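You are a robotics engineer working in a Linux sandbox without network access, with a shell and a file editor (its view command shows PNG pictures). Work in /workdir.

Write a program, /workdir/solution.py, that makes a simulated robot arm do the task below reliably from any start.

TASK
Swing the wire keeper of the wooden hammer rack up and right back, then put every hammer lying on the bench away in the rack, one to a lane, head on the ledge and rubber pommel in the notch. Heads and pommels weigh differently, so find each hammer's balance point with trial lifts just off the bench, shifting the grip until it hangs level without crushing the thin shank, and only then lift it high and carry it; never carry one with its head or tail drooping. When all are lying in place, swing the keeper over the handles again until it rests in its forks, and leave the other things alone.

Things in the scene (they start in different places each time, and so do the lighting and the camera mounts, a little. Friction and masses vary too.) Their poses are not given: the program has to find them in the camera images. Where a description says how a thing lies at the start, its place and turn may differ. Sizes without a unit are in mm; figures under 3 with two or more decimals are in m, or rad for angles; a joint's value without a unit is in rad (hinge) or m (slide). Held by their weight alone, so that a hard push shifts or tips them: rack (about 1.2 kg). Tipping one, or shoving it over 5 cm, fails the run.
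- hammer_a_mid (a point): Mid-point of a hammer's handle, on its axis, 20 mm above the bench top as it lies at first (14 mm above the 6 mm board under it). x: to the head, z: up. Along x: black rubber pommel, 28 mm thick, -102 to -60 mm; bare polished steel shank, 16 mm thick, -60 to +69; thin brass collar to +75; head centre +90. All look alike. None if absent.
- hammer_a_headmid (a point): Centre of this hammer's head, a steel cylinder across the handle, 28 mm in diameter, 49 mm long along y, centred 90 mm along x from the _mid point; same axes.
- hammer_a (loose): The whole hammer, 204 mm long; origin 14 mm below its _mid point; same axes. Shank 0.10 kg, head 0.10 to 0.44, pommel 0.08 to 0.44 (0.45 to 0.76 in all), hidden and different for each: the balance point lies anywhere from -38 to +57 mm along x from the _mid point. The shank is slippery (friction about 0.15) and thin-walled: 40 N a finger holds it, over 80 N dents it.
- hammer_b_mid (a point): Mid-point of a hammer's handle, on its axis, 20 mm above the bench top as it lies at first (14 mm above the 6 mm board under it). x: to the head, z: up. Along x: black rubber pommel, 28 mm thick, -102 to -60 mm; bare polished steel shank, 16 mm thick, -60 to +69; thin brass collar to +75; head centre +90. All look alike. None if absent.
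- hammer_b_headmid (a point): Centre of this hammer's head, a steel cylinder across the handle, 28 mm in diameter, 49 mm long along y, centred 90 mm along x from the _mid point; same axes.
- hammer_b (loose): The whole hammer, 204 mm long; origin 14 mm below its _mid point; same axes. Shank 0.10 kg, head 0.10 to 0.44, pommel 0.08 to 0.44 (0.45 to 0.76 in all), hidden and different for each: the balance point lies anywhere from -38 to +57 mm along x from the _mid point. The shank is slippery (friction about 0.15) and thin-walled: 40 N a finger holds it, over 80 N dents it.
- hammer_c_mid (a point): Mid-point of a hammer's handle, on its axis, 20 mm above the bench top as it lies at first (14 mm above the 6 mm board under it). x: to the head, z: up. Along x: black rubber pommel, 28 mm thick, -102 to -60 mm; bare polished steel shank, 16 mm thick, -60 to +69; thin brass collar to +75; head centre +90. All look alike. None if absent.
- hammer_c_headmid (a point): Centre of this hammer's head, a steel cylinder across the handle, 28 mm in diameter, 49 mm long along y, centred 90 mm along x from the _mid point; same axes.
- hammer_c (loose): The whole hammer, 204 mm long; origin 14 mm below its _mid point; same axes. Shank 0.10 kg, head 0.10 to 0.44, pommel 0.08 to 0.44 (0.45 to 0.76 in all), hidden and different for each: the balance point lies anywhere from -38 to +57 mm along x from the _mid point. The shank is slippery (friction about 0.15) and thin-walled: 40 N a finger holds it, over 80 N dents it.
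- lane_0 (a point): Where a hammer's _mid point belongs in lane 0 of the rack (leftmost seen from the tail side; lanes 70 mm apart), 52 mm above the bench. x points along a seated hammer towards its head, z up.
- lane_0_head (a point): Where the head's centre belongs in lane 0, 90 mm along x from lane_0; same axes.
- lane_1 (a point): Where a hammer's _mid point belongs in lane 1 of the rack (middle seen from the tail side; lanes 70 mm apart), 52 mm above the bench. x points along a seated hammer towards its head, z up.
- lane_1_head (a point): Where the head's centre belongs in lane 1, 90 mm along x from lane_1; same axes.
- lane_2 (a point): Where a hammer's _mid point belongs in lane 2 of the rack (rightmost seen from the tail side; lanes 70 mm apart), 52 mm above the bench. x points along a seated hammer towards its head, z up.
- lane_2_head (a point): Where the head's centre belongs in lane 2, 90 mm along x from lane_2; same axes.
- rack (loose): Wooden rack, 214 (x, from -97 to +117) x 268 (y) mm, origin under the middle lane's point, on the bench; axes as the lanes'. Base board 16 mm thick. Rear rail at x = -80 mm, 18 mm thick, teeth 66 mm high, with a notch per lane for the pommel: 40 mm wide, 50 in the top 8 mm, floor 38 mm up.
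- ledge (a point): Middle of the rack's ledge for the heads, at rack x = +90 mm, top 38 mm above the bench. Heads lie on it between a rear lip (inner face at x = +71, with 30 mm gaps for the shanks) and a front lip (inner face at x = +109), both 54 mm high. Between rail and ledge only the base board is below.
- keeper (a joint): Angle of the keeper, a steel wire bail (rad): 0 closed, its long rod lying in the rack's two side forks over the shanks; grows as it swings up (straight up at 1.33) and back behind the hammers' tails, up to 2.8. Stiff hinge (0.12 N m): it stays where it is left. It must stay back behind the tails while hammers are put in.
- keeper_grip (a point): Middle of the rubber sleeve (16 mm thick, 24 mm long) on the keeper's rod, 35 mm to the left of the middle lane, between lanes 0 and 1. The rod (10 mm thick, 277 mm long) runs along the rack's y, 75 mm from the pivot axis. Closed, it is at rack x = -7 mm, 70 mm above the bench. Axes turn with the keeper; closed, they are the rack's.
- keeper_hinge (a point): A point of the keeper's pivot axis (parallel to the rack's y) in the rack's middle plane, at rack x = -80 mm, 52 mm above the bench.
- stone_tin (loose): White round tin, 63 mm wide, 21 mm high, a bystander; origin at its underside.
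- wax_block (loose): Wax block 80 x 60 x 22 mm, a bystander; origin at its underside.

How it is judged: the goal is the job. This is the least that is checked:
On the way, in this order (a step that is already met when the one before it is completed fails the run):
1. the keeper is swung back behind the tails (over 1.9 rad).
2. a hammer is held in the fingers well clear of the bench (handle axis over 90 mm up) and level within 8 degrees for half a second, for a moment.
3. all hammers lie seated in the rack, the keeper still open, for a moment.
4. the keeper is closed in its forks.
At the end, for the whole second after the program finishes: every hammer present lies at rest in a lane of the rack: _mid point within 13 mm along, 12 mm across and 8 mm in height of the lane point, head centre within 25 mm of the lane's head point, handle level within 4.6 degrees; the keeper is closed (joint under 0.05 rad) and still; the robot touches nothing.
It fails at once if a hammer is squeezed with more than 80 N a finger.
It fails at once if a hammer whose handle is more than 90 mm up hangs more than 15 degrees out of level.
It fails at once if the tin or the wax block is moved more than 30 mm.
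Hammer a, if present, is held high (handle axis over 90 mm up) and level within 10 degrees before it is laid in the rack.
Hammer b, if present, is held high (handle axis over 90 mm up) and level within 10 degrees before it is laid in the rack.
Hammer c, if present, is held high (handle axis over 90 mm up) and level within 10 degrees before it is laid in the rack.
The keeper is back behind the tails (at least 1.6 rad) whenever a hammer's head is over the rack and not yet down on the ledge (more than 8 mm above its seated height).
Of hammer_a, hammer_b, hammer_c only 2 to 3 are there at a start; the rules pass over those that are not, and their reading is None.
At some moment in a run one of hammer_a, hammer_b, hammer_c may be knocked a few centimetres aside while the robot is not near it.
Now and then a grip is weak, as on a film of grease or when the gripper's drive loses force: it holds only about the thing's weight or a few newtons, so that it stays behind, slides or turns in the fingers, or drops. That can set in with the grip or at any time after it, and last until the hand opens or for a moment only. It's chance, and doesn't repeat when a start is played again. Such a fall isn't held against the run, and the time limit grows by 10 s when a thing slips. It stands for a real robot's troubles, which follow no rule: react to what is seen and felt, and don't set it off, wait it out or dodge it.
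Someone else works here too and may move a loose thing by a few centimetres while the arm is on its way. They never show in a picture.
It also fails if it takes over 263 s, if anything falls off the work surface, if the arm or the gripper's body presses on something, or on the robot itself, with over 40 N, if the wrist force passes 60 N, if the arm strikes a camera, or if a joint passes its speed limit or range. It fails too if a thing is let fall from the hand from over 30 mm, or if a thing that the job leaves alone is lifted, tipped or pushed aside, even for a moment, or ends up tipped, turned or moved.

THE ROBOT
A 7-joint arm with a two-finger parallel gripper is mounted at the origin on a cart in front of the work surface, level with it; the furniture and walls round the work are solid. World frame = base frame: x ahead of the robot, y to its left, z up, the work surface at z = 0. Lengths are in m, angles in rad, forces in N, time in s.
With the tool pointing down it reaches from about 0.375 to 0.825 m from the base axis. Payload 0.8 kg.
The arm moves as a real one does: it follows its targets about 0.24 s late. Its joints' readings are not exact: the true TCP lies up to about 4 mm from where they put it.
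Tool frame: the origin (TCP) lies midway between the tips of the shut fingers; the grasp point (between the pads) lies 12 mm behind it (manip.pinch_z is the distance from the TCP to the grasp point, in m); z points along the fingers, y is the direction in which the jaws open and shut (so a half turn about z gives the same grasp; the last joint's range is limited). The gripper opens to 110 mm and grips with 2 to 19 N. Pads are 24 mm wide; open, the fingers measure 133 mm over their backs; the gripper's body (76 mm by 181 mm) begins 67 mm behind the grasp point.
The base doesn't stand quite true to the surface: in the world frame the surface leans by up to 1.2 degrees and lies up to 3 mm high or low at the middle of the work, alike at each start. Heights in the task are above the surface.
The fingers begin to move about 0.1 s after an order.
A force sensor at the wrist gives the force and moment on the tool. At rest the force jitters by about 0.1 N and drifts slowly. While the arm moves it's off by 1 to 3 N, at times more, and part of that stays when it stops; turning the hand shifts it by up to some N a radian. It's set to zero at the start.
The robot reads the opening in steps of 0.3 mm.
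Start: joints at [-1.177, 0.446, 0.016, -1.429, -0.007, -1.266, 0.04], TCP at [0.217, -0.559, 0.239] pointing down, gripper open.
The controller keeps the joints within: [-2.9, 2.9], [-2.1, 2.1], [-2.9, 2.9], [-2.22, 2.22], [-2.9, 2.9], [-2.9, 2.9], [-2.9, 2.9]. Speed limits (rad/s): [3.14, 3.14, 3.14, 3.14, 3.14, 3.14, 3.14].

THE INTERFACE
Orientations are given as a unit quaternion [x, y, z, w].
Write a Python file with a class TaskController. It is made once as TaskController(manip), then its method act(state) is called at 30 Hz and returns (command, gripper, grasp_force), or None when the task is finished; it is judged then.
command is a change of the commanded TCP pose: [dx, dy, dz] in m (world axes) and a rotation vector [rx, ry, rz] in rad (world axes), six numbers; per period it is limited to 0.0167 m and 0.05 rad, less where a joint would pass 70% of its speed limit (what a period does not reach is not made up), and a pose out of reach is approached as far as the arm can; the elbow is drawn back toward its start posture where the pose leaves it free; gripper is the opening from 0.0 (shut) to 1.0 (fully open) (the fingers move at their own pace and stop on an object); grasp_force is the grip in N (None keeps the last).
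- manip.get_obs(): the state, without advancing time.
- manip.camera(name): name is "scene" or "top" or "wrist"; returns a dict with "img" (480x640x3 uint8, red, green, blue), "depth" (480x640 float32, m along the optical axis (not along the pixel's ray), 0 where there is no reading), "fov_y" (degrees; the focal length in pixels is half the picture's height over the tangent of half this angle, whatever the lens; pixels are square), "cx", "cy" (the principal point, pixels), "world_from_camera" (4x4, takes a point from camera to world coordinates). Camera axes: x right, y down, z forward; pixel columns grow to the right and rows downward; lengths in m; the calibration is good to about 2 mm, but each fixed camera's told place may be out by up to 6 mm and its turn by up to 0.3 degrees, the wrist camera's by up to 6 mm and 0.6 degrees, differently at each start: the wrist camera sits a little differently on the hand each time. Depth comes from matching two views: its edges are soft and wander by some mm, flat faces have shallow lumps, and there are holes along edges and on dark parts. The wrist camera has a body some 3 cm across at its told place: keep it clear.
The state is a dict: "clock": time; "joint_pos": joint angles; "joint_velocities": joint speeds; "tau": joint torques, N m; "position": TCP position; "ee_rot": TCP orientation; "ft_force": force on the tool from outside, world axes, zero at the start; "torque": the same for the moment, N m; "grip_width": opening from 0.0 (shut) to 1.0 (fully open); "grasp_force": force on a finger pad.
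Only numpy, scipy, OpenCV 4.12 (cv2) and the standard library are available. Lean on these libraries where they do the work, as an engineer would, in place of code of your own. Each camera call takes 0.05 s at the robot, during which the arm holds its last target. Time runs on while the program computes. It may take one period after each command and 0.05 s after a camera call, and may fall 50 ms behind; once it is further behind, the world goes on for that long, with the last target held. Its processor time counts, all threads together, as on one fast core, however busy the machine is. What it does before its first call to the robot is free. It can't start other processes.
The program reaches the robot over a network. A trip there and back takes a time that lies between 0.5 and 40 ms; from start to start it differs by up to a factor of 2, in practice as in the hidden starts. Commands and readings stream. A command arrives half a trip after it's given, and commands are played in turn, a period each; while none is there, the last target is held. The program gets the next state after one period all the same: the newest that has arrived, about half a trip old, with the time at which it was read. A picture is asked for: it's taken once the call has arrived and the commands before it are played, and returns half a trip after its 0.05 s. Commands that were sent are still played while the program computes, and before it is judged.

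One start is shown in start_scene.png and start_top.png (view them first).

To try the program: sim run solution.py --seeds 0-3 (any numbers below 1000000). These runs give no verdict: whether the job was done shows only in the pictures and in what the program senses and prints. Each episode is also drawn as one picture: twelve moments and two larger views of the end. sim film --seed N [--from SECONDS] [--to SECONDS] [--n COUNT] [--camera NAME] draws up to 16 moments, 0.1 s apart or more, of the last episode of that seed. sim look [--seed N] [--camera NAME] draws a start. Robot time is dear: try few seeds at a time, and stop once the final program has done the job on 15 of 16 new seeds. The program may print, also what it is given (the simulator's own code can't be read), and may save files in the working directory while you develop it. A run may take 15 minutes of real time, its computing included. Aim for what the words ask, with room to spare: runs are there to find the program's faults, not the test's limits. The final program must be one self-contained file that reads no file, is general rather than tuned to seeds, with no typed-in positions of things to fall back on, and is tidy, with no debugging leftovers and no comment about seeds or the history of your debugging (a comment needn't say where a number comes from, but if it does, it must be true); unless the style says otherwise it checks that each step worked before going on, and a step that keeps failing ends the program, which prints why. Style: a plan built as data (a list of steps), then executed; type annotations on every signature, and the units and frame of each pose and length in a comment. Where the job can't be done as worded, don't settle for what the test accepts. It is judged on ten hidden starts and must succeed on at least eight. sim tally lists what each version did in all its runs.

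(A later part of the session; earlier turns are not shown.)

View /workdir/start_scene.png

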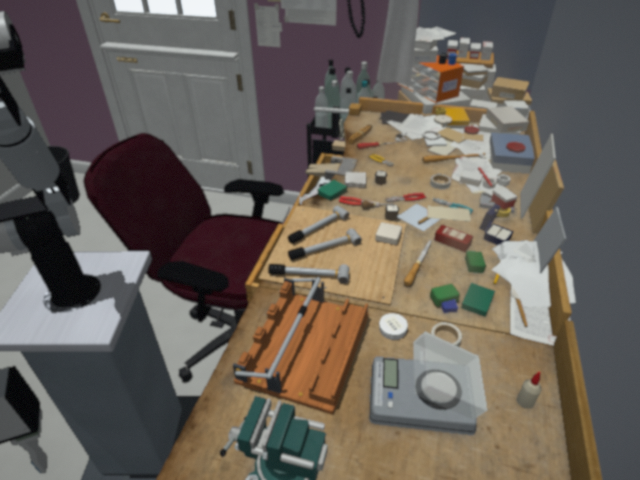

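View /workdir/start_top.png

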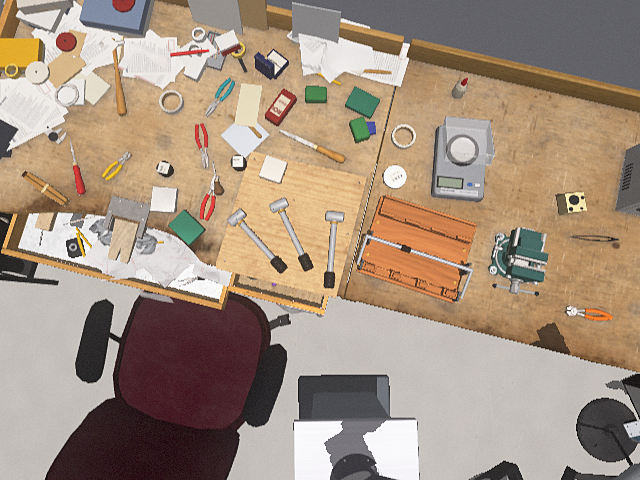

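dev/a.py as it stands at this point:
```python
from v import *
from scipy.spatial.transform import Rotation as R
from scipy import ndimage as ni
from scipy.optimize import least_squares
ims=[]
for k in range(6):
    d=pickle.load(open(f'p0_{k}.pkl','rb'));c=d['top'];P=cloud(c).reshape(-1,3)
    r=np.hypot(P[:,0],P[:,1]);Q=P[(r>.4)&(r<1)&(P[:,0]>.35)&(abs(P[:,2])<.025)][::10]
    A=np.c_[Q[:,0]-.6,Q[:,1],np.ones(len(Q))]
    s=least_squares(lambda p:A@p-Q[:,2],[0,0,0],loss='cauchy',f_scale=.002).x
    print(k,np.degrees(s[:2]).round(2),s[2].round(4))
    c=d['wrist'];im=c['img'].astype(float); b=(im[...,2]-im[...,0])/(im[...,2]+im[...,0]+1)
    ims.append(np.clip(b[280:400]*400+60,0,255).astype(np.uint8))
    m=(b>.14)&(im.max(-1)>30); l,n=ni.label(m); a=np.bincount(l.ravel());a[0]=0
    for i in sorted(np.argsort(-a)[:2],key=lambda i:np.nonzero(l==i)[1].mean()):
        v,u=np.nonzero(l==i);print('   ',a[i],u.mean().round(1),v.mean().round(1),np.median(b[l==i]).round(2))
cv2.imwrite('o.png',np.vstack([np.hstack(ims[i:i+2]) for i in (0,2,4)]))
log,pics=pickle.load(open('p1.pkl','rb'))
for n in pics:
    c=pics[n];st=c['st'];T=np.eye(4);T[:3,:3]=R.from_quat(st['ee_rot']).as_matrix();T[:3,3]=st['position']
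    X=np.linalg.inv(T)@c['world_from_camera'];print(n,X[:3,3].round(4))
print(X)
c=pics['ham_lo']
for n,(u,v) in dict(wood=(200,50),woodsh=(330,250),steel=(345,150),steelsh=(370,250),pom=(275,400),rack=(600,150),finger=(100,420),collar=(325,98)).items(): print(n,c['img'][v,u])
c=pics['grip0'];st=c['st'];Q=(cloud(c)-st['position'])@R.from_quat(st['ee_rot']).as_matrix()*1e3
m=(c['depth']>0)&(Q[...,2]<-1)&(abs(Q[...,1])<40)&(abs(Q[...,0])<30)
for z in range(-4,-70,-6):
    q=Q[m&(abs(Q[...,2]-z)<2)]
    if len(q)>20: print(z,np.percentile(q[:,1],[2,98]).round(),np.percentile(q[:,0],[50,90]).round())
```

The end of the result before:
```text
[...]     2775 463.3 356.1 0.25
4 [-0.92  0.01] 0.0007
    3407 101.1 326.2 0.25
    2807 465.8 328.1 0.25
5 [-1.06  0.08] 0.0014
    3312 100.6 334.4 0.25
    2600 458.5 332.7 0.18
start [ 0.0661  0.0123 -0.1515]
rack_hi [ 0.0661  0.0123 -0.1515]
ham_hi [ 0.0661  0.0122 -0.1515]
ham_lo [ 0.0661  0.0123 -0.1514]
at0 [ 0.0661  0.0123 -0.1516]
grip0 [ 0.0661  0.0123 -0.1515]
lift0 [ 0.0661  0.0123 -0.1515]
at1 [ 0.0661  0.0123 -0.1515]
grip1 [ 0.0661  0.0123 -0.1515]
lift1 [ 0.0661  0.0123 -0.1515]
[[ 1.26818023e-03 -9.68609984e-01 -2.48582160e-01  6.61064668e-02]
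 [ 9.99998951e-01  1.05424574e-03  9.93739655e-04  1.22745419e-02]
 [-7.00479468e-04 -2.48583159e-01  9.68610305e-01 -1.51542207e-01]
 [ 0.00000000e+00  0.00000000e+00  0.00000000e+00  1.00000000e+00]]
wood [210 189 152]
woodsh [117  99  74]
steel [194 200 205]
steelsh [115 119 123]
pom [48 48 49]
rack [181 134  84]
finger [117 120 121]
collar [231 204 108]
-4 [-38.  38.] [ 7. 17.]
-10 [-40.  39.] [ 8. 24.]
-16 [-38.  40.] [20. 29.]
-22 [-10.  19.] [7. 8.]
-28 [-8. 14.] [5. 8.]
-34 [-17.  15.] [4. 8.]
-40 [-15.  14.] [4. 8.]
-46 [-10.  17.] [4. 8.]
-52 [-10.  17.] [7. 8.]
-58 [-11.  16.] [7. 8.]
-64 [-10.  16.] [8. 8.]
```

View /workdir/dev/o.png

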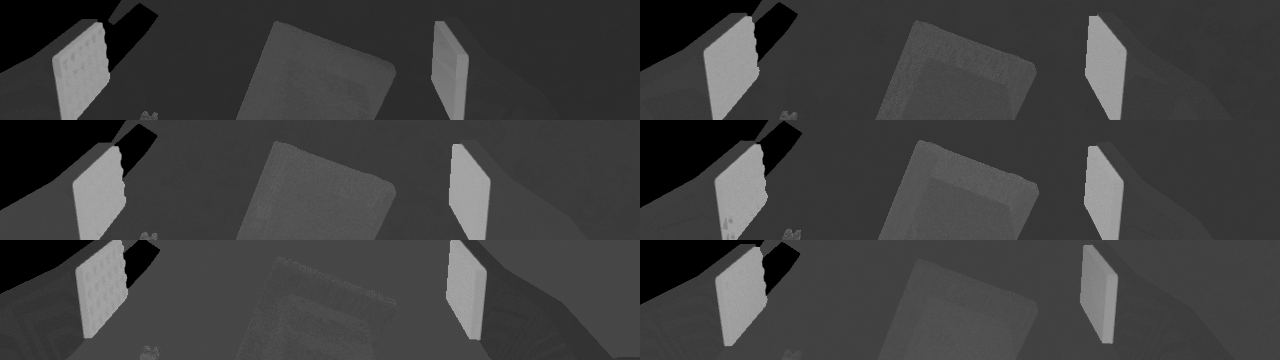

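```bash
cd /workdir; cat > dev/part1.py <<'E'
"""Put the hammers on the bench away in the rack, each carried at its balance point.

Units: m, rad, N, s unless a comment says otherwise.
Frames:
  world   the robot's base frame.
  bench   the world frame tilted so that z is normal to the bench top, which is z = 0.
          Every position, pose and force is in this frame unless a comment names another.
  hammer  origin at the handle's mid-point, x to the head, y along the head.
  rack    origin on the bench under the middle lane's point, x to the ledge, z up.
  hand    origin at the TCP, x to the wrist camera's side, y along the jaws' travel,
          z up the fingers (the tool frame, turned half a turn about x).
"""
from __future__ import annotations

from collections import deque
from dataclasses import dataclass, field, replace
from typing import Any, Callable, Generator, Optional, Sequence

import cv2
import numpy as np
from scipy import ndimage
from scipy.optimize import least_squares
from scipy.spatial.transform import Rotation

Array = np.ndarray
Motion = Generator[None, None, Any]  # yields once per control period

PERIOD = 1 / 30                      # s
UP = np.array([0.0, 0.0, 1.0])
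REACH = (0.375, 0.825)               # m from the base axis, tool down

# Hammer (m, hammer frame).
SHANK_RADIUS = 0.008
END_RADIUS = 0.014                   # of the head and of the pommel
POMMEL_X = (-0.102, -0.060)
HEAD_X = 0.090
HEAD_HALF_LENGTH = 0.0245

# Rack (m, rack frame).
LANES_Y = (0.070, 0.0, -0.070)
SEAT_Z = 0.052                       # a seated hammer's axis
RACK_BOXES = np.array(               # the wooden parts: low corner, high corner
    [[(-0.097, -0.134, 0.0), (0.117, 0.134, 0.016)],        # base board
     [(-0.089, -0.125, 0.0), (-0.071, 0.125, 0.038)],       # rear rail
     [(0.063, -0.125, 0.0), (0.117, 0.125, 0.038)],         # ledge
     [(0.109, -0.125, 0.0), (0.117, 0.125, 0.054)]]         # front lip
    + [[(-0.089, y - 0.015, 0.0), (-0.071, y + 0.015, 0.062)] for y in (-0.035, 0.035)]   # teeth
    + [[(-0.089, y - 0.017, 0.0), (-0.071, y + 0.017, 0.062)] for y in (-0.107, 0.107)]
    + [[(0.063, y - 0.020, 0.0), (0.071, y + 0.020, 0.054)]                               # rear lip
       for y in (-0.105, -0.035, 0.035, 0.105)])

# Keeper (m, rack frame; rad).
HINGE = np.array([-0.080, 0.035, 0.052])    # the pivot axis, abreast of the sleeve
KEEPER_ARM = 0.075
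KEEPER_REST = np.pi / 2 - 1.33              # the arm's slope at joint angle 0
ROD_RADIUS = 0.005
SLEEVE_RADIUS = 0.008

# Hand (m, hand frame).
FULL_OPENING = 0.110
PAD_CENTRES = np.array([[0.0005, 0.0555, 0.0210],   # middle of each open pad's face
                        [0.0005, -0.0555, 0.0210]])


class StepFailed(Exception):
    """A step's check did not pass; the message says why."""


# ---------------------------------------------------------------- geometry

def wrap(angle: float) -> float:
    """The angle (rad) brought into -pi..pi."""
    return (angle + np.pi) % (2 * np.pi) - np.pi


@dataclass(frozen=True)
class Pose:
    """A frame's origin (m) and its z-y-x angles (rad). Positive pitch dips the x axis."""
    pos: Array
    yaw: float = 0.0
    pitch: float = 0.0
    roll: float = 0.0

    @staticmethod
    def of(pos: Array, matrix: Array) -> Pose:
        return Pose(pos, *Rotation.from_matrix(matrix).as_euler("ZYX"))

    @staticmethod
    def from_vector(vector: Array) -> Pose:
        return Pose(vector[:3].copy(), *vector[3:])

    @property
    def vector(self) -> Array:
        return np.r_[self.pos, self.yaw, self.pitch, self.roll]

    @property
    def matrix(self) -> Array:
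        return Rotation.from_euler("ZYX", [self.yaw, self.pitch, self.roll]).as_matrix()

    def place(self, points: Any) -> Array:
        """Points (m) of this frame, in its parent frame."""
        return np.asarray(points) @ self.matrix.T + self.pos

    def local(self, points: Array) -> Array:
        """Points (m) of the parent frame, in this frame."""
        return (points - self.pos) @ self.matrix

    def inverse(self) -> Pose:
        return Pose.of(self.local(np.zeros(3)), self.matrix.T)

    def __mul__(self, child: Pose) -> Pose:
        return Pose.of(self.place(child.pos), self.matrix @ child.matrix)

    def at_height(self, z: float) -> Pose:
        return replace(self, pos=np.r_[self.pos[:2], z])

    def raised(self, dz: float) -> Pose:
        return replace(self, pos=self.pos + dz * UP)

    def upright(self) -> Pose:
        return Pose(self.pos, self.yaw)


def cylinder_distance(points: Array, axis: int, centre: Sequence[float], radius: float,
                      half_length: float) -> Array:
    """Signed distance (m) of points to a cylinder along a coordinate axis."""
    offset = points - centre
    along = np.abs(offset[:, axis]) - half_length
    across = np.linalg.norm(np.delete(offset, axis, axis=1), axis=1) - radius
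    return (np.hypot(np.maximum(along, 0), np.maximum(across, 0))
            + np.minimum(np.maximum(along, across), 0))


def hammer_distance(points: Array) -> Array:
    """Signed distance (m) of points (hammer frame) to the hammer's surface."""
    return np.min([
        cylinder_distance(points, 0, (0, 0, 0), SHANK_RADIUS, HEAD_X),
        cylinder_distance(points, 0, (np.mean(POMMEL_X), 0, 0), END_RADIUS, np.ptp(POMMEL_X) / 2),
        cylinder_distance(points, 1, (HEAD_X, 0, 0), END_RADIUS, HEAD_HALF_LENGTH)], axis=0)


def rack_distance(points: Array) -> Array:
    """Signed distance (m) of points (rack frame) to the rack's wood."""
    excess = np.maximum(RACK_BOXES[:, 0] - points[:, None], points[:, None] - RACK_BOXES[:, 1])
    outside = np.linalg.norm(np.maximum(excess, 0), axis=2)
    return (outside + np.minimum(excess.max(axis=2), 0)).min(axis=1)


def sleeve_point(angle: float) -> Array:
    """Middle of the keeper's sleeve (m, rack frame) at a joint angle (rad)."""
    slope = KEEPER_REST + angle
    return HINGE + KEEPER_ARM * np.array([np.cos(slope), 0.0, np.sin(slope)])


def grid(xs: Sequence[float], ys: Sequence[float]) -> Array:
    """All (x, y) pairs, one to a row."""
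    return np.stack(np.meshgrid(xs, ys), axis=-1).reshape(-1, 2)


def thin(points: Array, count: int) -> Array:
    """At most `count` rows, evenly spread."""
    return points[np.linspace(0, len(points) - 1, min(count, len(points))).astype(int)]


# ---------------------------------------------------------------- vision

def pixel_rays(shot: dict, columns: Array, rows: Array) -> Array:
    """Rays through pixels (camera frame), scaled to unit depth."""
    focal = shot["img"].shape[0] / 2 / np.tan(np.radians(shot["fov_y"]) / 2)
    return np.stack([(columns - shot["cx"]) / focal, (rows - shot["cy"]) / focal,
                     np.ones(np.shape(rows))], axis=-1)


def warmth(image: Array) -> Array:
    """Red against blue per pixel, -1..1: wood is warm, steel neutral, the pads cold."""
    red, blue = image[..., 0].astype(np.float32), image[..., 2].astype(np.float32)
    return (red - blue) / (red + blue + 10)


def camera_pose(shot: dict) -> Pose:
    """The camera's told pose in the world frame."""
    matrix = shot["world_from_camera"]
    return Pose.of(matrix[:3, 3], matrix[:3, :3])


@dataclass(frozen=True)
class Cloud:
    """Coloured points (m) seen by a camera."""
    points: Array
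    neutral: Array   # per point: steel or rubber, not wood
    dark: Array      # per point: black rubber

    @staticmethod
    def of(shot: dict, camera: Pose, stride: int) -> Cloud:
        """Every stride-th pixel; small holes in the depth take the nearest depth around them."""
        depth = shot["depth"]
        around = cv2.erode(np.where(depth > 0, depth, np.float32(9.0)), np.ones((5, 5), np.uint8))
        depth = np.where(depth > 0, depth, around)[::stride, ::stride]
        image = shot["img"][::stride, ::stride]
        rows, columns = np.nonzero(depth < 3.0)
        rays = pixel_rays(shot, columns * stride, rows * stride)
        colours = image[rows, columns]
        value = colours.max(axis=1)
        dark = (value < 0.38 * np.percentile(value[::7], 70)) & (warmth(colours) < 0.16)
        return Cloud(camera.place(rays * depth[rows, columns, None]),
                     (warmth(colours) < 0.09) | dark, dark)

    def where(self, keep: Array) -> Cloud:
        return Cloud(self.points[keep], self.neutral[keep], self.dark[keep])


class PlanView:
    """A cloud seen from straight above: per cell its height (m) and its shares of colours."""
    CELL = 0.003  # m

    def __init__(self, cloud: Cloud) -> None:
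        radius = np.hypot(*cloud.points[:, :2].T)
        cloud = cloud.where((radius > REACH[0] - 0.1) & (radius < REACH[1] + 0.15)
                            & (cloud.points[:, 2] > -0.02) & (cloud.points[:, 2] < 0.125))
        if len(cloud.points) < 500:
            raise StepFailed("the camera does not see the bench")
        self.origin = cloud.points[:, :2].min(axis=0) - 4 * self.CELL
        cells = np.rint((cloud.points[:, :2] - self.origin) / self.CELL).astype(int)
        self.shape = tuple(cells.max(axis=0) + 5)
        index = np.ravel_multi_index(cells.T, self.shape)

        def total(values: Array) -> Array:
            sums = np.bincount(index, values, np.prod(self.shape)).reshape(self.shape)
            return cv2.GaussianBlur(sums.astype(np.float32), (3, 3), 0.6).ravel()

        count = total(np.ones(len(index)))
        self.seen = count > 0.05
        count = np.maximum(count, 1e-6)
        raised = cloud.points[:, 2] > 0.010
        self.height = total(cloud.points[:, 2]) / count
        self.wood = total(~cloud.neutral) / count
        self.dark = total(cloud.dark & raised) / count
        self.steel = total(cloud.neutral & ~cloud.dark & raised) / count

    def centres(self, mask: Array, stride: int) -> Array:
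        """Centres (m, x and y) of every stride-th cell that is set in a mask."""
        cells = np.argwhere(mask.reshape(self.shape)[::stride, ::stride])
        return self.origin + cells * stride * self.CELL

    def cells(self, anchors: Array, yaw: float, probes: Array) -> Array:
        """Indices [anchor, probe] of the cells under probes (m) turned by yaw about each anchor."""
        turned = probes @ np.array([[np.cos(yaw), np.sin(yaw)], [-np.sin(yaw), np.cos(yaw)]])
        cells = np.rint((anchors[:, None] + turned - self.origin) / self.CELL).astype(int)
        return np.ravel_multi_index((cells[..., 0], cells[..., 1]), self.shape, mode="clip")


def measure_bench(shot: dict) -> tuple[Pose, float]:
    """The bench frame in the world frame, and the height (m) at which this camera sees the top."""
    points = Cloud.of(shot, camera_pose(shot), 4).points
    radius = np.hypot(points[:, 0], points[:, 1])
    points = points[(radius > REACH[0]) & (radius < 1.0) & (np.abs(points[:, 2]) < 0.025)]
    if len(points) < 200:
        raise StepFailed("the top camera does not see the bench")
    middle = np.array([np.mean(REACH), 0.0, 0.0])
    terms = np.c_[(points - middle)[:, :2], np.ones(len(points))]
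    slope_x, slope_y, height = least_squares(
        lambda plane: terms @ plane - points[:, 2], np.zeros(3), loss="cauchy", f_scale=0.002).x
    tilt = Pose(np.zeros(3), 0.0, -slope_x, slope_y)
    return replace(tilt, pos=middle - tilt.place(middle)), height


def measure_wrist_mount(shot: dict, told: Pose) -> Pose:
    """The wrist camera's pose (hand frame), shifted so that it sees the open pads where they are."""
    cold = -cv2.blur(warmth(shot["img"]), (3, 3))
    fingers = (shot["depth"] > 0) & (shot["depth"] < 0.2)
    if fingers.sum() < 2000:
        raise StepFailed("the wrist camera does not see the fingers")
    near = cv2.dilate(fingers.astype(np.uint8), np.ones((15, 15), np.uint8)) > 0
    blue = near & (cold > np.median(cold[fingers]) + 0.08)
    _, _, stats, centroids = cv2.connectedComponentsWithStats(blue.astype(np.uint8))
    largest = 1 + np.argsort(-stats[1:, cv2.CC_STAT_AREA])[:2]
    if len(largest) < 2 or stats[largest, cv2.CC_STAT_AREA].min() < 1500:
        raise StepFailed("the wrist camera does not see both pads")
    pixels = centroids[largest][np.argsort(centroids[largest, 0])]
    rays = pixel_rays(shot, pixels[:, 0], pixels[:, 1])

    def miss(pos: Array) -> Array:
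        pads = replace(told, pos=pos).local(PAD_CENTRES)
        return (pads / pads[:, 2:] - rays)[:, :2].ravel()

    pos = least_squares(miss, told.pos).x
    if np.linalg.norm(pos - told.pos) > 0.015:
        raise StepFailed("the pads are not where the wrist camera should see them")
    return replace(told, pos=pos)


def fit_pose(points: Array, distance: Callable[[Array], Array], guess: Pose,
             gates: Sequence[float], count: int) -> tuple[Pose, int]:
    """Fit a shape to the points within each gate (m) of it in turn; also counts the points on it."""
    pull = np.array([0.1, 0.1, 0.1, 0.01, 0.01, 0.01])  # holds what the points leave free
    pose = guess
    points = points[np.linalg.norm(points - guess.pos, axis=1) < 0.2]
    points = thin(points, 12 * count)
    for gate in gates:
        near = thin(points[np.abs(distance(pose.local(points))) < gate], count)
        if len(near) < 30:
            return pose, 0

        def residuals(vector: Array) -> Array:
            return np.r_[distance(Pose.from_vector(vector).local(near)),
                         pull * (vector - guess.vector)]

        pose = Pose.from_vector(least_squares(
            residuals, pose.vector, loss="cauchy", f_scale=gate / 4, x_scale=1e-3 / pull,
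            ftol=1e-3, max_nfev=10).x)
    return pose, int(np.sum(np.abs(distance(pose.local(points))) < gates[-1]))


def find_rack(cloud: Cloud, near: Optional[Pose] = None) -> Pose:
    """The rack's pose, by its relief: anywhere in reach, or within 8 cm of an earlier pose."""
    view = PlanView(cloud)
    probes = grid(np.r_[-0.115, -0.08, -0.05, -0.025, 0.0, 0.025, 0.05, 0.08, 0.098, 0.135],
                  np.r_[-0.152, np.linspace(-0.114, 0.114, 9), 0.152])
    over = np.all((probes[:, None] > RACK_BOXES[:, 0, :2])
                  & (probes[:, None] < RACK_BOXES[:, 1, :2]), axis=2)
    relief = (over * RACK_BOXES[:, 1, 2]).max(axis=1)
    wood = view.seen & (view.wood > 0.5)
    if near is None:
        anchors = view.centres(wood & (np.abs(view.height - 0.018) < 0.008), 2)
        yaws = np.radians(np.arange(-180, 180, 5))
    else:
        steps = np.arange(-0.078, 0.08, 0.006)
        anchors = near.pos[:2] + grid(steps, steps)
        yaws = near.yaw + np.radians(np.arange(-24, 25, 4))
    if len(anchors) == 0:
        raise StepFailed("the rack is not in view")
    scores = []
    for yaw in yaws:
        cells = view.cells(anchors, yaw, probes)
        match = np.exp(-((view.height[cells] - relief) / 0.009) ** 2)
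        scores.append(np.where(wood[cells], match, 0.4).mean(axis=1))
    turn, spot = np.unravel_index(np.argmax(scores), np.shape(scores))
    if scores[turn][spot] < 0.52:
        raise StepFailed("the rack is not in view")
    guess = Pose(np.r_[anchors[spot], 0.0], yaws[turn])
    points = cloud.points[~cloud.neutral & (cloud.points[:, 2] > 0.009)]
    pose, support = fit_pose(points, rack_distance, guess, (0.012, 0.005), 900)
    if support < 500:
        raise StepFailed("too little of the rack is in view")
    return pose.upright()


def find_hammers(cloud: Cloud) -> list[Pose]:
    """Poses of all hammers in view: a black pommel, a thin steel shank and a steel head in a row."""
    view = PlanView(cloud)
    pommel_x = np.mean(POMMEL_X)
    shank_xs = np.linspace(-0.05, 0.06, 10)
    parts = [(view.dark, grid(pommel_x + np.linspace(-0.017, 0.017, 5), [-0.008, 0.0, 0.008])),
             (view.steel, grid(shank_xs, [-0.003, 0.003])),
             (view.steel, grid([HEAD_X - 0.007, HEAD_X + 0.007], [-0.019, -0.012, 0.012, 0.019])),
             (1 - view.steel - view.dark, grid(shank_xs, [-0.017, 0.017])),
             (1 - view.steel - view.dark, np.r_[grid([-0.111, 0.113], [-0.006, 0.006]),
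                                                grid([HEAD_X], [-0.033, 0.033])])]
    anchors = view.centres(view.dark > 0.6, 1)
    if len(anchors) == 0:
        return []
    yaws = np.radians(np.arange(-180, 180, 2))
    scores = np.zeros((len(yaws), len(anchors)))
    for row, yaw in zip(scores, yaws):
        alive, score = np.arange(len(anchors)), np.ones(len(anchors))
        for layer, probes in parts[::-1][2:] + parts[3:]:
            score = score * layer[view.cells(anchors[alive], yaw, probes - [pommel_x, 0])].mean(axis=1)
            alive, score = alive[score > 0.2], score[score > 0.2]
        row[alive] = score
    points = cloud.points[cloud.neutral]
    hammers = []
    while scores.max() > 0:
        turn, spot = np.unravel_index(np.argmax(scores), scores.shape)
        print('   score',scores.max())
        anchor, yaw = anchors[spot], yaws[turn]
        ends = view.height[view.cells(anchor[None], yaw, np.array([[0, 0], [HEAD_X - pommel_x, 0]]))[0]]
        pommel = Pose(np.r_[anchor, ends[0] - END_RADIUS], yaw,
                      np.arctan2(ends[0] - ends[1], HEAD_X - pommel_x))
        guess = replace(pommel, pos=pommel.place([-pommel_x, 0, 0]))
        pose, support = fit_pose(points, hammer_distance, guess, (0.010, 0.004), 700)
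        if support > 100:
            hammers.append(pose)
        scores[:, np.linalg.norm(anchors - anchor, axis=1) < 0.022] = 0
    return hammers


def find_keeper(cloud: Cloud, rack: Pose) -> float:
    """The keeper's joint angle (rad): where along its arc the rod is seen."""
    points = rack.local(cloud.points[cloud.neutral])
    offset = (points - HINGE)[np.abs(points[:, 1]) < 0.115]
    on_arc = np.abs(np.hypot(offset[:, 0], offset[:, 2]) - KEEPER_ARM) < 0.012
    between_lanes = np.abs(np.abs(offset[:, 1] + HINGE[1]) % 0.07 - 0.035) < 0.02
    offset = offset[on_arc & between_lanes]
    angles = np.arctan2(offset[:, 0], -offset[:, 2]) % (2 * np.pi) - np.pi / 2 - KEEPER_REST
    counts, edges = np.histogram(angles, np.arange(-0.15, 3.0, 0.05))
    counts = ndimage.uniform_filter1d(counts.astype(float), 3)
    if counts.max() < 15:
        raise StepFailed("the keeper's rod is not in view")
    guess = edges[np.argmax(counts)] + 0.025
    rod = offset[np.abs(angles - guess) < 0.2] + HINGE
    radius = np.where(np.abs(rod[:, 1] - HINGE[1]) < 0.012, SLEEVE_RADIUS, ROD_RADIUS)
    # The axis lies behind the surface seen from above, so the fit starts from below.
    start = guess - 0.07 * np.cos(KEEPER_REST + guess)
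    return float(least_squares(
        lambda angle: np.linalg.norm((rod - sleeve_point(angle[0]))[:, ::2], axis=1) - radius,
        [start], loss="cauchy", f_scale=0.001).x[0])
E
cd dev; cat > a.py <<'E'
from part1 import *
import pickle,time
np.set_printoptions(precision=4,suppress=True)
def hand(st): return Pose.of(st['position'],Rotation.from_quat(st['ee_rot']).as_matrix()@np.diag([1,-1,-1.]))
def f(p): return np.r_[p.pos*1e3,np.degrees(p.vector[3:])].round(1)
for k in range(6):
    d=pickle.load(open(f'p0_{k}.pkl','rb'));c=d['top'];t=time.time()
    B,h=measure_bench(c); cl=Cloud.of(c,(B.inverse()*camera_pose(c)).raised(-h),1);t1=time.time()
    r=find_rack(cl);t2=time.time(); hs=find_hammers(cl);t3=time.time()
    print(k,c['world_from_camera'][0,3],f(B),h,'rack',f(r),find_keeper(cl,r),np.round([t1-t,t2-t1,t3-t2],2))
    for x in hs: print('  ',f(x))
    told=hand(d['st']).inverse()*camera_pose(d['wrist']); m=measure_wrist_mount(d['wrist'],told); print('  mount',(m.pos-told.pos)*1e3)
    if abs(c['world_from_camera'][0,3]-.48465807)<1e-6: B0,r0,m0=B,r,m
for fn in('p1a.pkl','p1.pkl'):
  log,pics=pickle.load(open(fn,'rb'))
  for n,c in pics.items():
    if not(n.startswith('rack') and n!='rack_m90' or fn=='p1.pkl' and n.startswith('ham')): continue
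    t=time.time();cl=Cloud.of(c,B0.inverse()*hand(c['st'])*m0,2)
    if n.startswith('rack'): r=find_rack(cl,r0);print(n,f(r),find_keeper(cl,r),B0.inverse().local(r.place([[45e-3,.12,.017],[-45e-3,-.12,.017]]))*1e3)
    else: print(n,[f(x) for x in find_hammers(cl)])
    print(time.time()-t)
E
OMP_NUM_THREADS=1 python3 a.py
```

```text
   score 0.8618296383690628
   score 0.8263703390077837
   score 0.7610812657259579
0 0.48439074686231437 [0.1 0.  8.7 0.  0.8 0.2] 0.0018368621216842307 rack [ 553.  -178.4   -1.9  -19.3    0.     0. ] 0.07229617190352983 [0.51 0.57 0.34]
   [611.3 253.4  15.2  38.9  -0.5  -4.4]
   [623.4 167.5  14.9   7.9  -1.    5.1]
   [610.4  78.7  14.8 -10.4   0.6 -14.9]
  mount [ 2.2574 -3.1789  0.5699]
   score 0.790053620757136
   score 0.7527781394164845
1 0.4861453026248049 [ 0.1  0.   9.   0.   0.9 -0.2] 0.009435476677316134 rack [ 543.6 -177.9   -1.9  -23.9    0.     0. ] 0.09996837285401279 [0.16 0.55 0.2 ]
   [617.7 239.1  14.6  32.7   0.4  -4. ]
   [591.8 131.8  15.4  21.9  -0.6  10.6]
  mount [-0.4247  0.9265 -1.0561]
   score 0.8842413257118005
   score 0.8362298840659572
2 0.4846580673006066 [0.1 0.  8.6 0.  0.8 0.1] 0.008559532947186314 rack [ 582.9 -173.6   -2.   -10.     0.     0. ] -0.005554573146910241 [0.1  0.58 0.22]
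   [618.2  38.8  14.9   7.9  -0.2   2.9]
   [614.8 138.6  15.3  24.6   0.5  -2. ]
  mount [ 3.0618  2.5298 -0.27  ]
   score 0.8864259294653585
   score 0.8472535965534516
3 0.4709453396733955 [ 0.  -0.   6.4  0.   0.6  0.1] 0.0024297636733620954 rack [ 597.7 -177.1   -1.6   -9.2    0.     0. ] 0.16783991165010684 [0.15 0.56 0.21]
   [588.4 102.1  15.2  16.3  -0.4  -5.7]
   [600.6 230.   15.3  40.4   0.7  -0.1]
  mount [4.1499 1.7283 2.4879]
   score 0.8812419971371616
   score 0.8650460696422161
   score 0.7335743192887709
4 0.46126085979184983 [ 0.1  0.   7.9  0.   0.8 -0. ] 0.0002990608821368477 rack [ 538.9 -187.3   -1.4  -17.4    0.     0. ] 0.055211044512675715 [0.08 0.55 0.3 ]
   [631.5 159.3  14.7  13.8   0.4  -3.6]
   [620.8 251.8  14.2  39.3   0.3   7.8]
   [593.4  82.2  14.1   1.6  -0.7  -9.8]
Traceback (most recent call last):
  File "/workdir/dev/a.py", line 12, in <module>
    told=hand(d['st']).inverse()*camera_pose(d['wrist']); m=measure_wrist_mount(d['wrist'],told); print('  mount',(m.pos-told.pos)*1e3)
                                                            ~~~~~~~~~~~~~~~~~~~^^^^^^^^^^^^^^^^^
  File "/workdir/dev/part1.py", line 288, in measure_wrist_mount
    raise StepFailed("the pads are not where the wrist camera should see them")
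part1.StepFailed: the pads are not where the wrist camera should see them
```

```bash
cd /workdir/dev; sed -i 's/    fingers = (shot\["depth"\] > 0) & (shot\["depth"\] < 0.2)/    fingers = (shot["depth"] > 0.1) \& (shot["depth"] < 0.2)/' part1.py; OMP_NUM_THREADS=1 python3 a.py | tail -32; python3 -c "
from part1 import *
import pickle
for k in range(6):
    s=pickle.load(open(f'p0_{k}.pkl','rb'))['wrist'];c=-warmth(s['img']);d=s['depth'];f=(d>.1)&(d<.2)
    print(np.percentile(c[f],[10,50,70,80,90,95]).round(2),c[100,500],((d>0)&(d<.1)).sum(),f.sum())
"
```

```text
   score 0.8650460696422161
   score 0.7335743192887709
4 0.46126085979184983 [ 0.1  0.   7.9  0.   0.8 -0. ] 0.0002990608821368477 rack [ 538.9 -187.3   -1.4  -17.4    0.     0. ] 0.055211044512675715 [0.08 0.52 0.23]
   [631.5 159.3  14.7  13.8   0.4  -3.6]
   [620.8 251.8  14.2  39.3   0.3   7.8]
   [593.4  82.2  14.1   1.6  -0.7  -9.8]
  mount [-4.3197  2.2081  4.1108]
   score 0.9055433978636293
   score 0.8497191576062002
5 0.48654753429795133 [ 0.1  0.  10.2  0.   1.   0.1] 0.001234752829593484 rack [ 568.9 -176.4   -2.5  -24.1    0.     0. ] -0.00982804970690427 [0.08 0.6  0.27]
   [594.6 177.2  13.   22.4   0.7  -2.6]
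   [603.3 248.3  13.2  42.1   0.4   5.6]
  mount [-1.2206  0.8444  6.0548]
rack_hi [ 579.8 -166.7    3.2   -9.6    0.     0. ] 0.1489174321747416 [[ 644.4146  -55.9108   19.5397]
 [ 515.6885 -277.5572   21.1055]]
0.3247644901275635
rack_lo [ 579.7 -168.3    3.3   -9.9    0.     0. ] 0.1505013956396774 [[ 644.8897  -57.7768   19.6218]
 [ 515.077  -278.7885   21.2039]]
0.3032238483428955
rack_90 [ 578.9 -171.7    2.8   -9.9    0.     0. ] 0.14969956190859804 [[ 644.258   -61.3077   19.0589]
 [ 514.1759 -282.1609   20.6451]]
0.2892425060272217
rack_hi [ 579.8 -166.7    3.2   -9.6    0.     0. ] 0.1489174321747416 [[ 644.4146  -55.9108   19.5397]
 [ 515.6885 -277.5572   21.1055]]
0.28162574768066406
   score 0.9822611312595957
   score 0.9737060224711058
ham_hi [array([610.9,  43. ,  21.4,   6.5,   0.2,  -0.8]), array([609.1, 143. ,  22. ,  26.2,  -0. ,   0.7])]
0.18378257751464844
   score 0.7839384750169174
ham_lo [array([609.8, 141.1,  22.2,  25.8,   0. ,   0.2])]
0.1355419158935547
[-0.03 -0.02  0.07  0.17  0.22  0.22] -0.037900876 5913 21088
[-0.01  0.    0.01  0.23  0.23  0.23] -0.017142856 6183 23141
[0.01 0.01 0.02 0.24 0.25 0.25] -0.0 4517 24173
[-0.   -0.    0.01  0.23  0.24  0.24] -0.014164306 4247 23636
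[-0.02 -0.01 -0.01  0.22  0.23  0.24] 0.025352113 28166 23185
[0.   0.01 0.01 0.17 0.23 0.24] 0.016949153 23256 22632
```

```bash
cd /workdir; sed -i "/print('   score'/d" dev/part1.py; cat > dev/part2.py <<'E'


# ---------------------------------------------------------------- the arm

class Robot:
    """The arm, gripper and cameras, read and commanded in the bench frame."""
    HAND_FROM_TOOL = np.diag([1.0, -1.0, -1.0])
    SPEED = 0.28       # m/s, peak
    TURN_SPEED = 0.9   # rad/s, peak

    def __init__(self, manip: Any, state: dict) -> None:
        self.manip = manip
        self.bench, self.top_offset = measure_bench(manip.camera("top"))  # world frame; m
        self.from_world = self.bench.inverse()
        self.wrenches: deque[Array] = deque(maxlen=30)  # force (N) and moment (N m)
        self.poses: deque[Pose] = deque(maxlen=6)
        self.read(state)
        self.target = self.sent = self.pose
        self.opening, self.squeeze = FULL_OPENING, 19.0  # m, N
        self.mount: Optional[Pose] = None                # wrist camera, hand frame

    def read(self, state: dict) -> None:
        tool = Rotation.from_quat(state["ee_rot"]).as_matrix()
        self.pose = self.from_world * Pose.of(np.array(state["position"]), tool @ self.HAND_FROM_TOOL)
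        self.poses.append(self.pose)
        axes = self.bench.matrix
        self.wrenches.append(np.r_[state["ft_force"] @ axes, state["torque"] @ axes])
        self.width = state["grip_width"] * FULL_OPENING  # m
        self.clock = state["clock"]

    def command(self) -> tuple[Array, float, float]:
        """This period's order: the target's change (world axes), opening (0..1) and grip (N)."""
        axes = self.bench.matrix
        turn = Rotation.from_matrix(self.target.matrix @ self.sent.matrix.T).as_rotvec()
        change = np.r_[axes @ (self.target.pos - self.sent.pos), axes @ turn]
        self.sent = self.target
        return change, self.opening / FULL_OPENING, self.squeeze

    def wrench(self, periods: int) -> Array:
        """Force (N) and moment (N m) on the hand, averaged over the last periods."""
        return np.mean(list(self.wrenches)[-periods:], axis=0)

    def calibrate(self) -> None:
        shot = self.manip.camera("wrist")
        told = self.pose.inverse() * self.from_world * camera_pose(shot)
        self.mount = measure_wrist_mount(shot, told)

    def top_view(self) -> Cloud:
        shot = self.manip.camera("top")
        return Cloud.of(shot, (self.from_world * camera_pose(shot)).raised(-self.top_offset), 1)

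    def wrist_view(self) -> Cloud:
        """What the wrist camera sees, without the gripper itself."""
        cloud = Cloud.of(self.manip.camera("wrist"), self.pose * self.mount, 2)
        x, y, z = self.pose.local(cloud.points).T
        fingers = (np.abs(x) < 0.022) & (np.abs(y) > self.width / 2 - 0.002) & (z > -0.004)
        return cloud.where(~fingers & (z < 0.045))

    def wait(self, seconds: float) -> Motion:
        for _ in range(round(seconds / PERIOD)):
            yield

    def follow(self, path: Callable[[float], Pose], seconds: float,
               stop: Optional[Callable[[], bool]] = None) -> Motion:
        """Ease along path(0..1); returns True if `stop` ended the move."""
        periods = max(1, round(seconds / PERIOD))
        for period in range(1, periods + 1):
            if stop is not None and stop():
                return True
            self.target = path(0.5 - 0.5 * np.cos(np.pi * period / periods))
            yield
        return False

    def move(self, goal: Pose, speed: float = SPEED,
             stop: Optional[Callable[[], bool]] = None) -> Motion:
        """Go straight to a pose, turning the way that keeps the last joint within its range."""
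        bearing = np.arctan2(goal.pos[1], goal.pos[0])
        start = self.target.vector
        change = replace(goal, yaw=bearing + wrap(goal.yaw - bearing)).vector - start
        length, turn = np.linalg.norm(change[:3]), np.linalg.norm(change[3:])
        seconds = max(np.pi / 2 * length / speed, np.pi / 2 * turn / self.TURN_SPEED,
                      2.4 * np.sqrt(length), 0.2)
        return (yield from self.follow(lambda s: Pose.from_vector(start + s * change), seconds, stop))

    def settle(self, stop: Optional[Callable[[], bool]] = None) -> Motion:
        """Wait for the arm to catch up and stand still; returns True if `stop` ended the wait."""
        for period in range(45):
            if stop is not None and stop():
                return True
            if period >= 9 and np.linalg.norm(self.poses[-1].pos - self.poses[0].pos) < 0.0004:
                break
            yield
        return False

    def go(self, goal: Pose, speed: float = SPEED,
           stop: Optional[Callable[[], bool]] = None) -> Motion:
        """Move and settle; returns True if `stop` ended either."""
        return (yield from self.move(goal, speed, stop)) or (yield from self.settle(stop))

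    def jaws(self, opening: float, squeeze: float) -> Motion:
        """Set the opening (m) and the grip (N), and wait for the fingers to stop."""
        self.opening, self.squeeze = opening, squeeze
        widths = []
        while len(widths) < 9 or (np.ptp(widths[-4:]) > 0.0004 and len(widths) < 60):
            yield
            widths.append(self.width)
E
cat > dev/p3.py <<'E'

import pickle
np.set_printoptions(precision=3,suppress=True,linewidth=200)
def f(p): return np.r_[p.pos*1e3,np.degrees(p.vector[3:])].round(1)
class TaskController:
    def __init__(s,m): s.m=m; s.r=None; s.log=[]; s.tag=''; s.pics={}
    def act(s,st):
        if s.r is None: s.r=Robot(s.m,st); s.g=s.run()
        s.r.read(st); s.log.append(dict(st,tag=s.tag,t=s.r.target.pos,p=s.r.pose.pos))
        try: next(s.g)
        except StopIteration:
            pickle.dump((s.log,s.pics),open('/workdir/dev/p3.pkl','wb')); return None
        return s.r.command()
    def run(s):
        r=s.r; r.calibrate(); hs=find_hammers(r.top_view())
        for k,h in enumerate(hs[:2]):
            r.opening=.11
            yield from r.move(r.target.at_height(.2))
            yield from r.go(h.upright().at_height(.18))
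            h=min(find_hammers(r.wrist_view()),key=lambda x:np.linalg.norm(x.pos-h.pos)); print('hammer',f(h))
            r.opening=.036
            yield from r.go(h.upright().raised(.035))
            g=0.01
            for i in range(3):
                s.tag=f'down{k}{i}'
                at=Pose(h.place([g,0,0])-.009*UP,h.yaw)
                yield from r.go(at.raised(.0),.06); yield from r.wait(.4); w0=r.wrench(12)
                h1,n=fit_pose((c:=r.wrist_view()).points[c.neutral],hammer_distance,h,(.01,.004),700); print(' open in hand',f(r.pose.inverse()*h1),n)
                s.tag=f'close{k}{i}'
                yield from r.jaws(0,19 if i<2 else 40); yield from r.wait(.3)
                h1,n=fit_pose((c:=r.wrist_view()).points[c.neutral],hammer_distance,h,(.01,.004),700); ih=r.pose.inverse()*h1;print(' shut in hand',f(ih),n,r.width)
                s.tag=f'lift{k}{i}'
                yield from r.go(at.raised(.012),.02); yield from r.wait(.6); w=r.wrench(15)-w0
                s.pics[s.tag]=s.m.camera('wrist')
                h1,n=fit_pose((c:=r.wrist_view()).points[c.neutral],hammer_distance,r.pose*ih,(.012,.004),700); print(' lifted in hand',f(r.pose.inverse()*h1),n,'abs',f(h1))
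                M=r.pose.matrix; F=w[:3]@M; T=w[3:]@M; d=T[1]/-F[2]; print(' g',g,'F',F,'T',T,'d',d)
                s.tag=f'lower{k}{i}'
                yield from r.go(at,.03); yield from r.jaws(.036,19)
                h,n=fit_pose((c:=r.wrist_view()).points[c.neutral],hammer_distance,h,(.01,.004),700); print(' after',f(h))
                g=float(np.clip(g+np.clip(d,-.03,.03),-.04,.05))
E
cat dev/part1.py dev/part2.py dev/p3.py > dev/probe3.py; sim run dev/probe3.py --seeds 0; cd dev; python3 -c "
import pickle,numpy as np,cv2
log,pics=pickle.load(open('p3.pkl','rb'))
for l in log[::4]:
    if l['tag'] in('close00','lift00','lift02'): print(l['tag'],round(l['clock'],1),(l['t'][2]*1e3).round(1),(l['p'][2]*1e3).round(1),l['ft_force'].round(1),(l['torque']*1e3).round(),round(l['grip_width']*110,1),round(l['grasp_force'],1))
v=[p['img'][...,::-1] for p in pics.values()]
cv2.imwrite('o.png',cv2.resize(np.vstack([np.hstack(v[:3]),np.hstack(v[3:])]),None,fx=.6,fy=.6))"
```

View /workdir/dev/o.png

```text
seed 0: ran (53.03 s, 0.17 s of it while the program computed)
  peaks (forces smoothed over 0.04 s; joint_speed as a share of its limit): {'wrist_N': 5.37, 'joint_speed': 0.16}
  printed:
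    hammer [610.9  41.9  22.1   6.4   0.1   0.5]
     open in hand [-9.2 -1.6  8.4 -0.1  0.5  0.1] 7145
     shut in hand [-9.3 -0.1  8.4 -0.5  0.4  0. ] 6776 0.01564275309541151
     lifted in hand [-9.2 -0.3  8.8  0.5  8.4 -0. ] 6048 abs [611.7  41.5  34.6   7.    8.3  -0. ]
     g 0.01 F [ 1.06   0.5   -4.807] T [ 0.083 -0.082  0.029] d -0.017028185388194998
     after [612.2  41.1  22.3   6.6   0.3   0.1]
     open in hand [ 7.3  0.1  8.1  0.1  0.4 -0.2] 7227
     shut in hand [ 7.3 -0.2  8.   0.3  0.4 -0.1] 6920 0.01564275309541151
     lifted in hand [ 7.4 -0.2  6.5  0.4  6.9 -0.3] 6264 abs [612.2  40.4  32.5   7.1   6.9  -0.3]
     g -0.007028185388194998 F [-2.329  0.22  -3.001] T [0.038 0.504 0.013] d 0.1677646244536715
     after [613.7  40.6  22.1   6.8   0.3   0.3]
     open in hand [-23.4   0.6   8.5   0.1   0.4   0. ] 7711
     shut in hand [-23.4  -0.3   8.6   0.3   0.5  -0.2] 7325 0.01564275309541151
     lifted in hand [-23.3  -0.5  11.2   0.4   9.8   0.6] 6555 abs [613.4  39.5  36.9   7.2   9.8   0.6]
     g 0.022971814611805003 F [ 0.505  0.212 -5.348] T [ 0.065 -0.006  0.015] d -0.001203890766411972
     after [613.7  39.5  22.3   7.1   0.3  -0.2]
    hammer [608.4 141.1  21.4  25.9   0.2   0.2]
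     open in hand [-9.4 -1.9  8.4 -0.1  0.5  0.1] 7003
     shut in hand [-9.5 -0.3  8.5  0.5  0.5 -0.4] 6670 0.01564275309541151
     lifted in hand [  2.7   1.6  15.1   0.8 -16.4   0.1] 4687 abs [619.1 147.8  40.2  26.8 -16.5   0.1]
     g 0.01 F [-0.948  0.297 -5.021] T [ 0.089  0.076 -0.051] d 0.015164496116016966
     after [610.6 140.9  21.7  26.    0.5   0.2]
     open in hand [-25.1   0.1   8.5   0.1   0.5   0.2] 6985
     shut in hand [-25.1  -0.3   8.6   0.    0.6   0.1] 6686 0.01564275309541151
     lifted in hand [-24.8  -0.2   5.8   0.   -4.8   0. ] 6351 abs [611.1 140.5  31.   26.1  -4.9   0.1]
     g 0.02516449611601697 F [-1.179 -0.011 -4.359] T [ 0.027  0.148 -0.022] d 0.03389902865407546
     after [612.1 140.8  21.7  26.3   0.4  -0. ]
     open in hand [-49.8   0.5   8.8  -0.2   0.6   0.2] 6071
     shut in hand [-49.9  -0.2   9.1   0.    0.7   0. ] 5745 0.01564275309541151
     lifted in hand [-49.5  -0.2   4.7  -0.2  -4.    0.3] 5781 abs [612.9 140.4  29.8  26.1  -4.1   0.3]
     g 0.05 F [-1.456  0.6   -3.521] T [ 0.107  0.211 -0.071] d 0.05987476176967822
     after [613.3 140.5  21.8  26.5   0.5   0.1]
seed 0 drawn, picture: /workdir/pics/film_9_0.png
1 run
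close00 9.8 13.0 13.8 [-0.9 -0.5  0.1] [ 6. 12.  9.] 36.1 0.0
close00 9.9 13.0 13.8 [-0.9 -0.4  0.2] [-9. 19.  4.] 31.3 0.0
close00 10.1 13.0 13.8 [-0.7 -0.6 -0.1] [   5.  -20. -138.] 15.6 19.0
close00 10.2 13.0 13.8 [-0.8 -0.7  0.1] [ -73.   33. -116.] 15.6 19.0
close00 10.3 13.0 13.8 [-1.  -1.   0.3] [-101.   50. -122.] 15.6 19.0
close00 10.4 13.0 13.8 [-1.1 -1.   0.4] [-131.   72. -127.] 15.6 19.0
lift00 10.7 13.6 13.8 [-1.1 -1.3  0.5] [-188.  104. -133.] 15.6 19.0
lift00 10.8 15.3 13.8 [-0.3 -1.6 -1.4] [-242.  -82. -143.] 15.6 19.0
lift00 10.9 17.7 13.9 [ 0.6 -1.6 -3.5] [-214. -229.  -99.] 15.6 19.0
lift00 11.1 20.4 14.3 [ 0.7 -1.2 -3.7] [-176. -233.  -78.] 15.6 19.0
lift00 11.2 22.8 15.3 [-0.1 -0.8 -4.7] [-115.  -74.  -65.] 15.6 19.0
lift00 11.3 24.4 18.9 [-0.2 -0.8 -4.5] [-85. -81. -48.] 15.6 19.0
lift00 11.5 25.0 22.5 [ 0.3 -0.6 -4.8] [ -50. -110.  -29.] 15.6 19.0
lift00 11.6 25.0 24.5 [ 0.3 -0.3 -4.5] [ -26. -112.  -10.] 15.6 19.0
lift00 11.7 25.0 25.2 [ 0.5 -0.2 -4.6] [   9. -122.   13.] 15.6 19.0
lift00 11.9 25.0 25.5 [ 0.2 -0.2 -4.6] [  29. -100.    1.] 15.6 19.0
lift00 12.0 25.0 25.6 [ 0.3  0.1 -4.7] [ 66. -89.  18.] 15.6 19.0
lift00 12.1 25.0 25.7 [ 0.2  0.1 -4.8] [ 79. -72.  24.] 15.6 19.0
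lift00 12.3 25.0 25.8 [-0.   0.1 -4.7] [ 96. -38.  36.] 15.6 19.0
lift00 12.4 25.0 25.8 [-0.1  0.4 -4.6] [109. -36.  42.] 15.6 19.0
lift02 23.4 13.6 13.7 [-1.4  0.4  1.4] [ 97. 143.  13.] 15.6 19.0
lift02 23.5 15.2 13.7 [-1.5  0.5  1.4] [ 95. 137.  25.] 15.6 19.0
lift02 23.6 17.7 13.7 [-0.4  0.2 -0.9] [ 89. -62.  25.] 15.6 19.0
lift02 23.8 20.3 13.8 [ 0.9  0.4 -3.6] [ 102. -285.   36.] 15.6 19.0
lift02 23.9 22.7 15.0 [-0.3 -0.3 -5.6] [19. -6.  3.] 15.6 19.0
lift02 24.1 24.4 18.5 [-0.3  0.2 -5.6] [ 41. -15.  26.] 15.6 19.0
lift02 24.2 25.0 22.2 [-0.2  0.1 -5. ] [ 61. -39.  20.] 15.6 19.0
lift02 24.3 25.0 24.4 [-0.1 -0.1 -5.2] [ 24. -30.  17.] 15.6 19.0
lift02 24.4 25.0 25.2 [-0.2 -0.4 -5.3] [ 3. -6. 20.] 15.6 19.0
lift02 24.6 25.0 25.4 [-0.1 -0.2 -5.3] [20. -8. 16.] 15.6 19.0
lift02 24.7 25.0 25.6 [-0.4  0.  -5.4] [68. 15. 30.] 15.6 19.0
lift02 24.9 25.0 25.6 [-0.4  0.1 -5.3] [72. 16. 23.] 15.6 19.0
lift02 25.0 25.0 25.7 [-0.4  0.1 -5.3] [64. 19. 29.] 15.6 19.0
lift02 25.1 25.0 25.7 [-0.5 -0.  -5.3] [72. 12. 31.] 15.6 19.0
```

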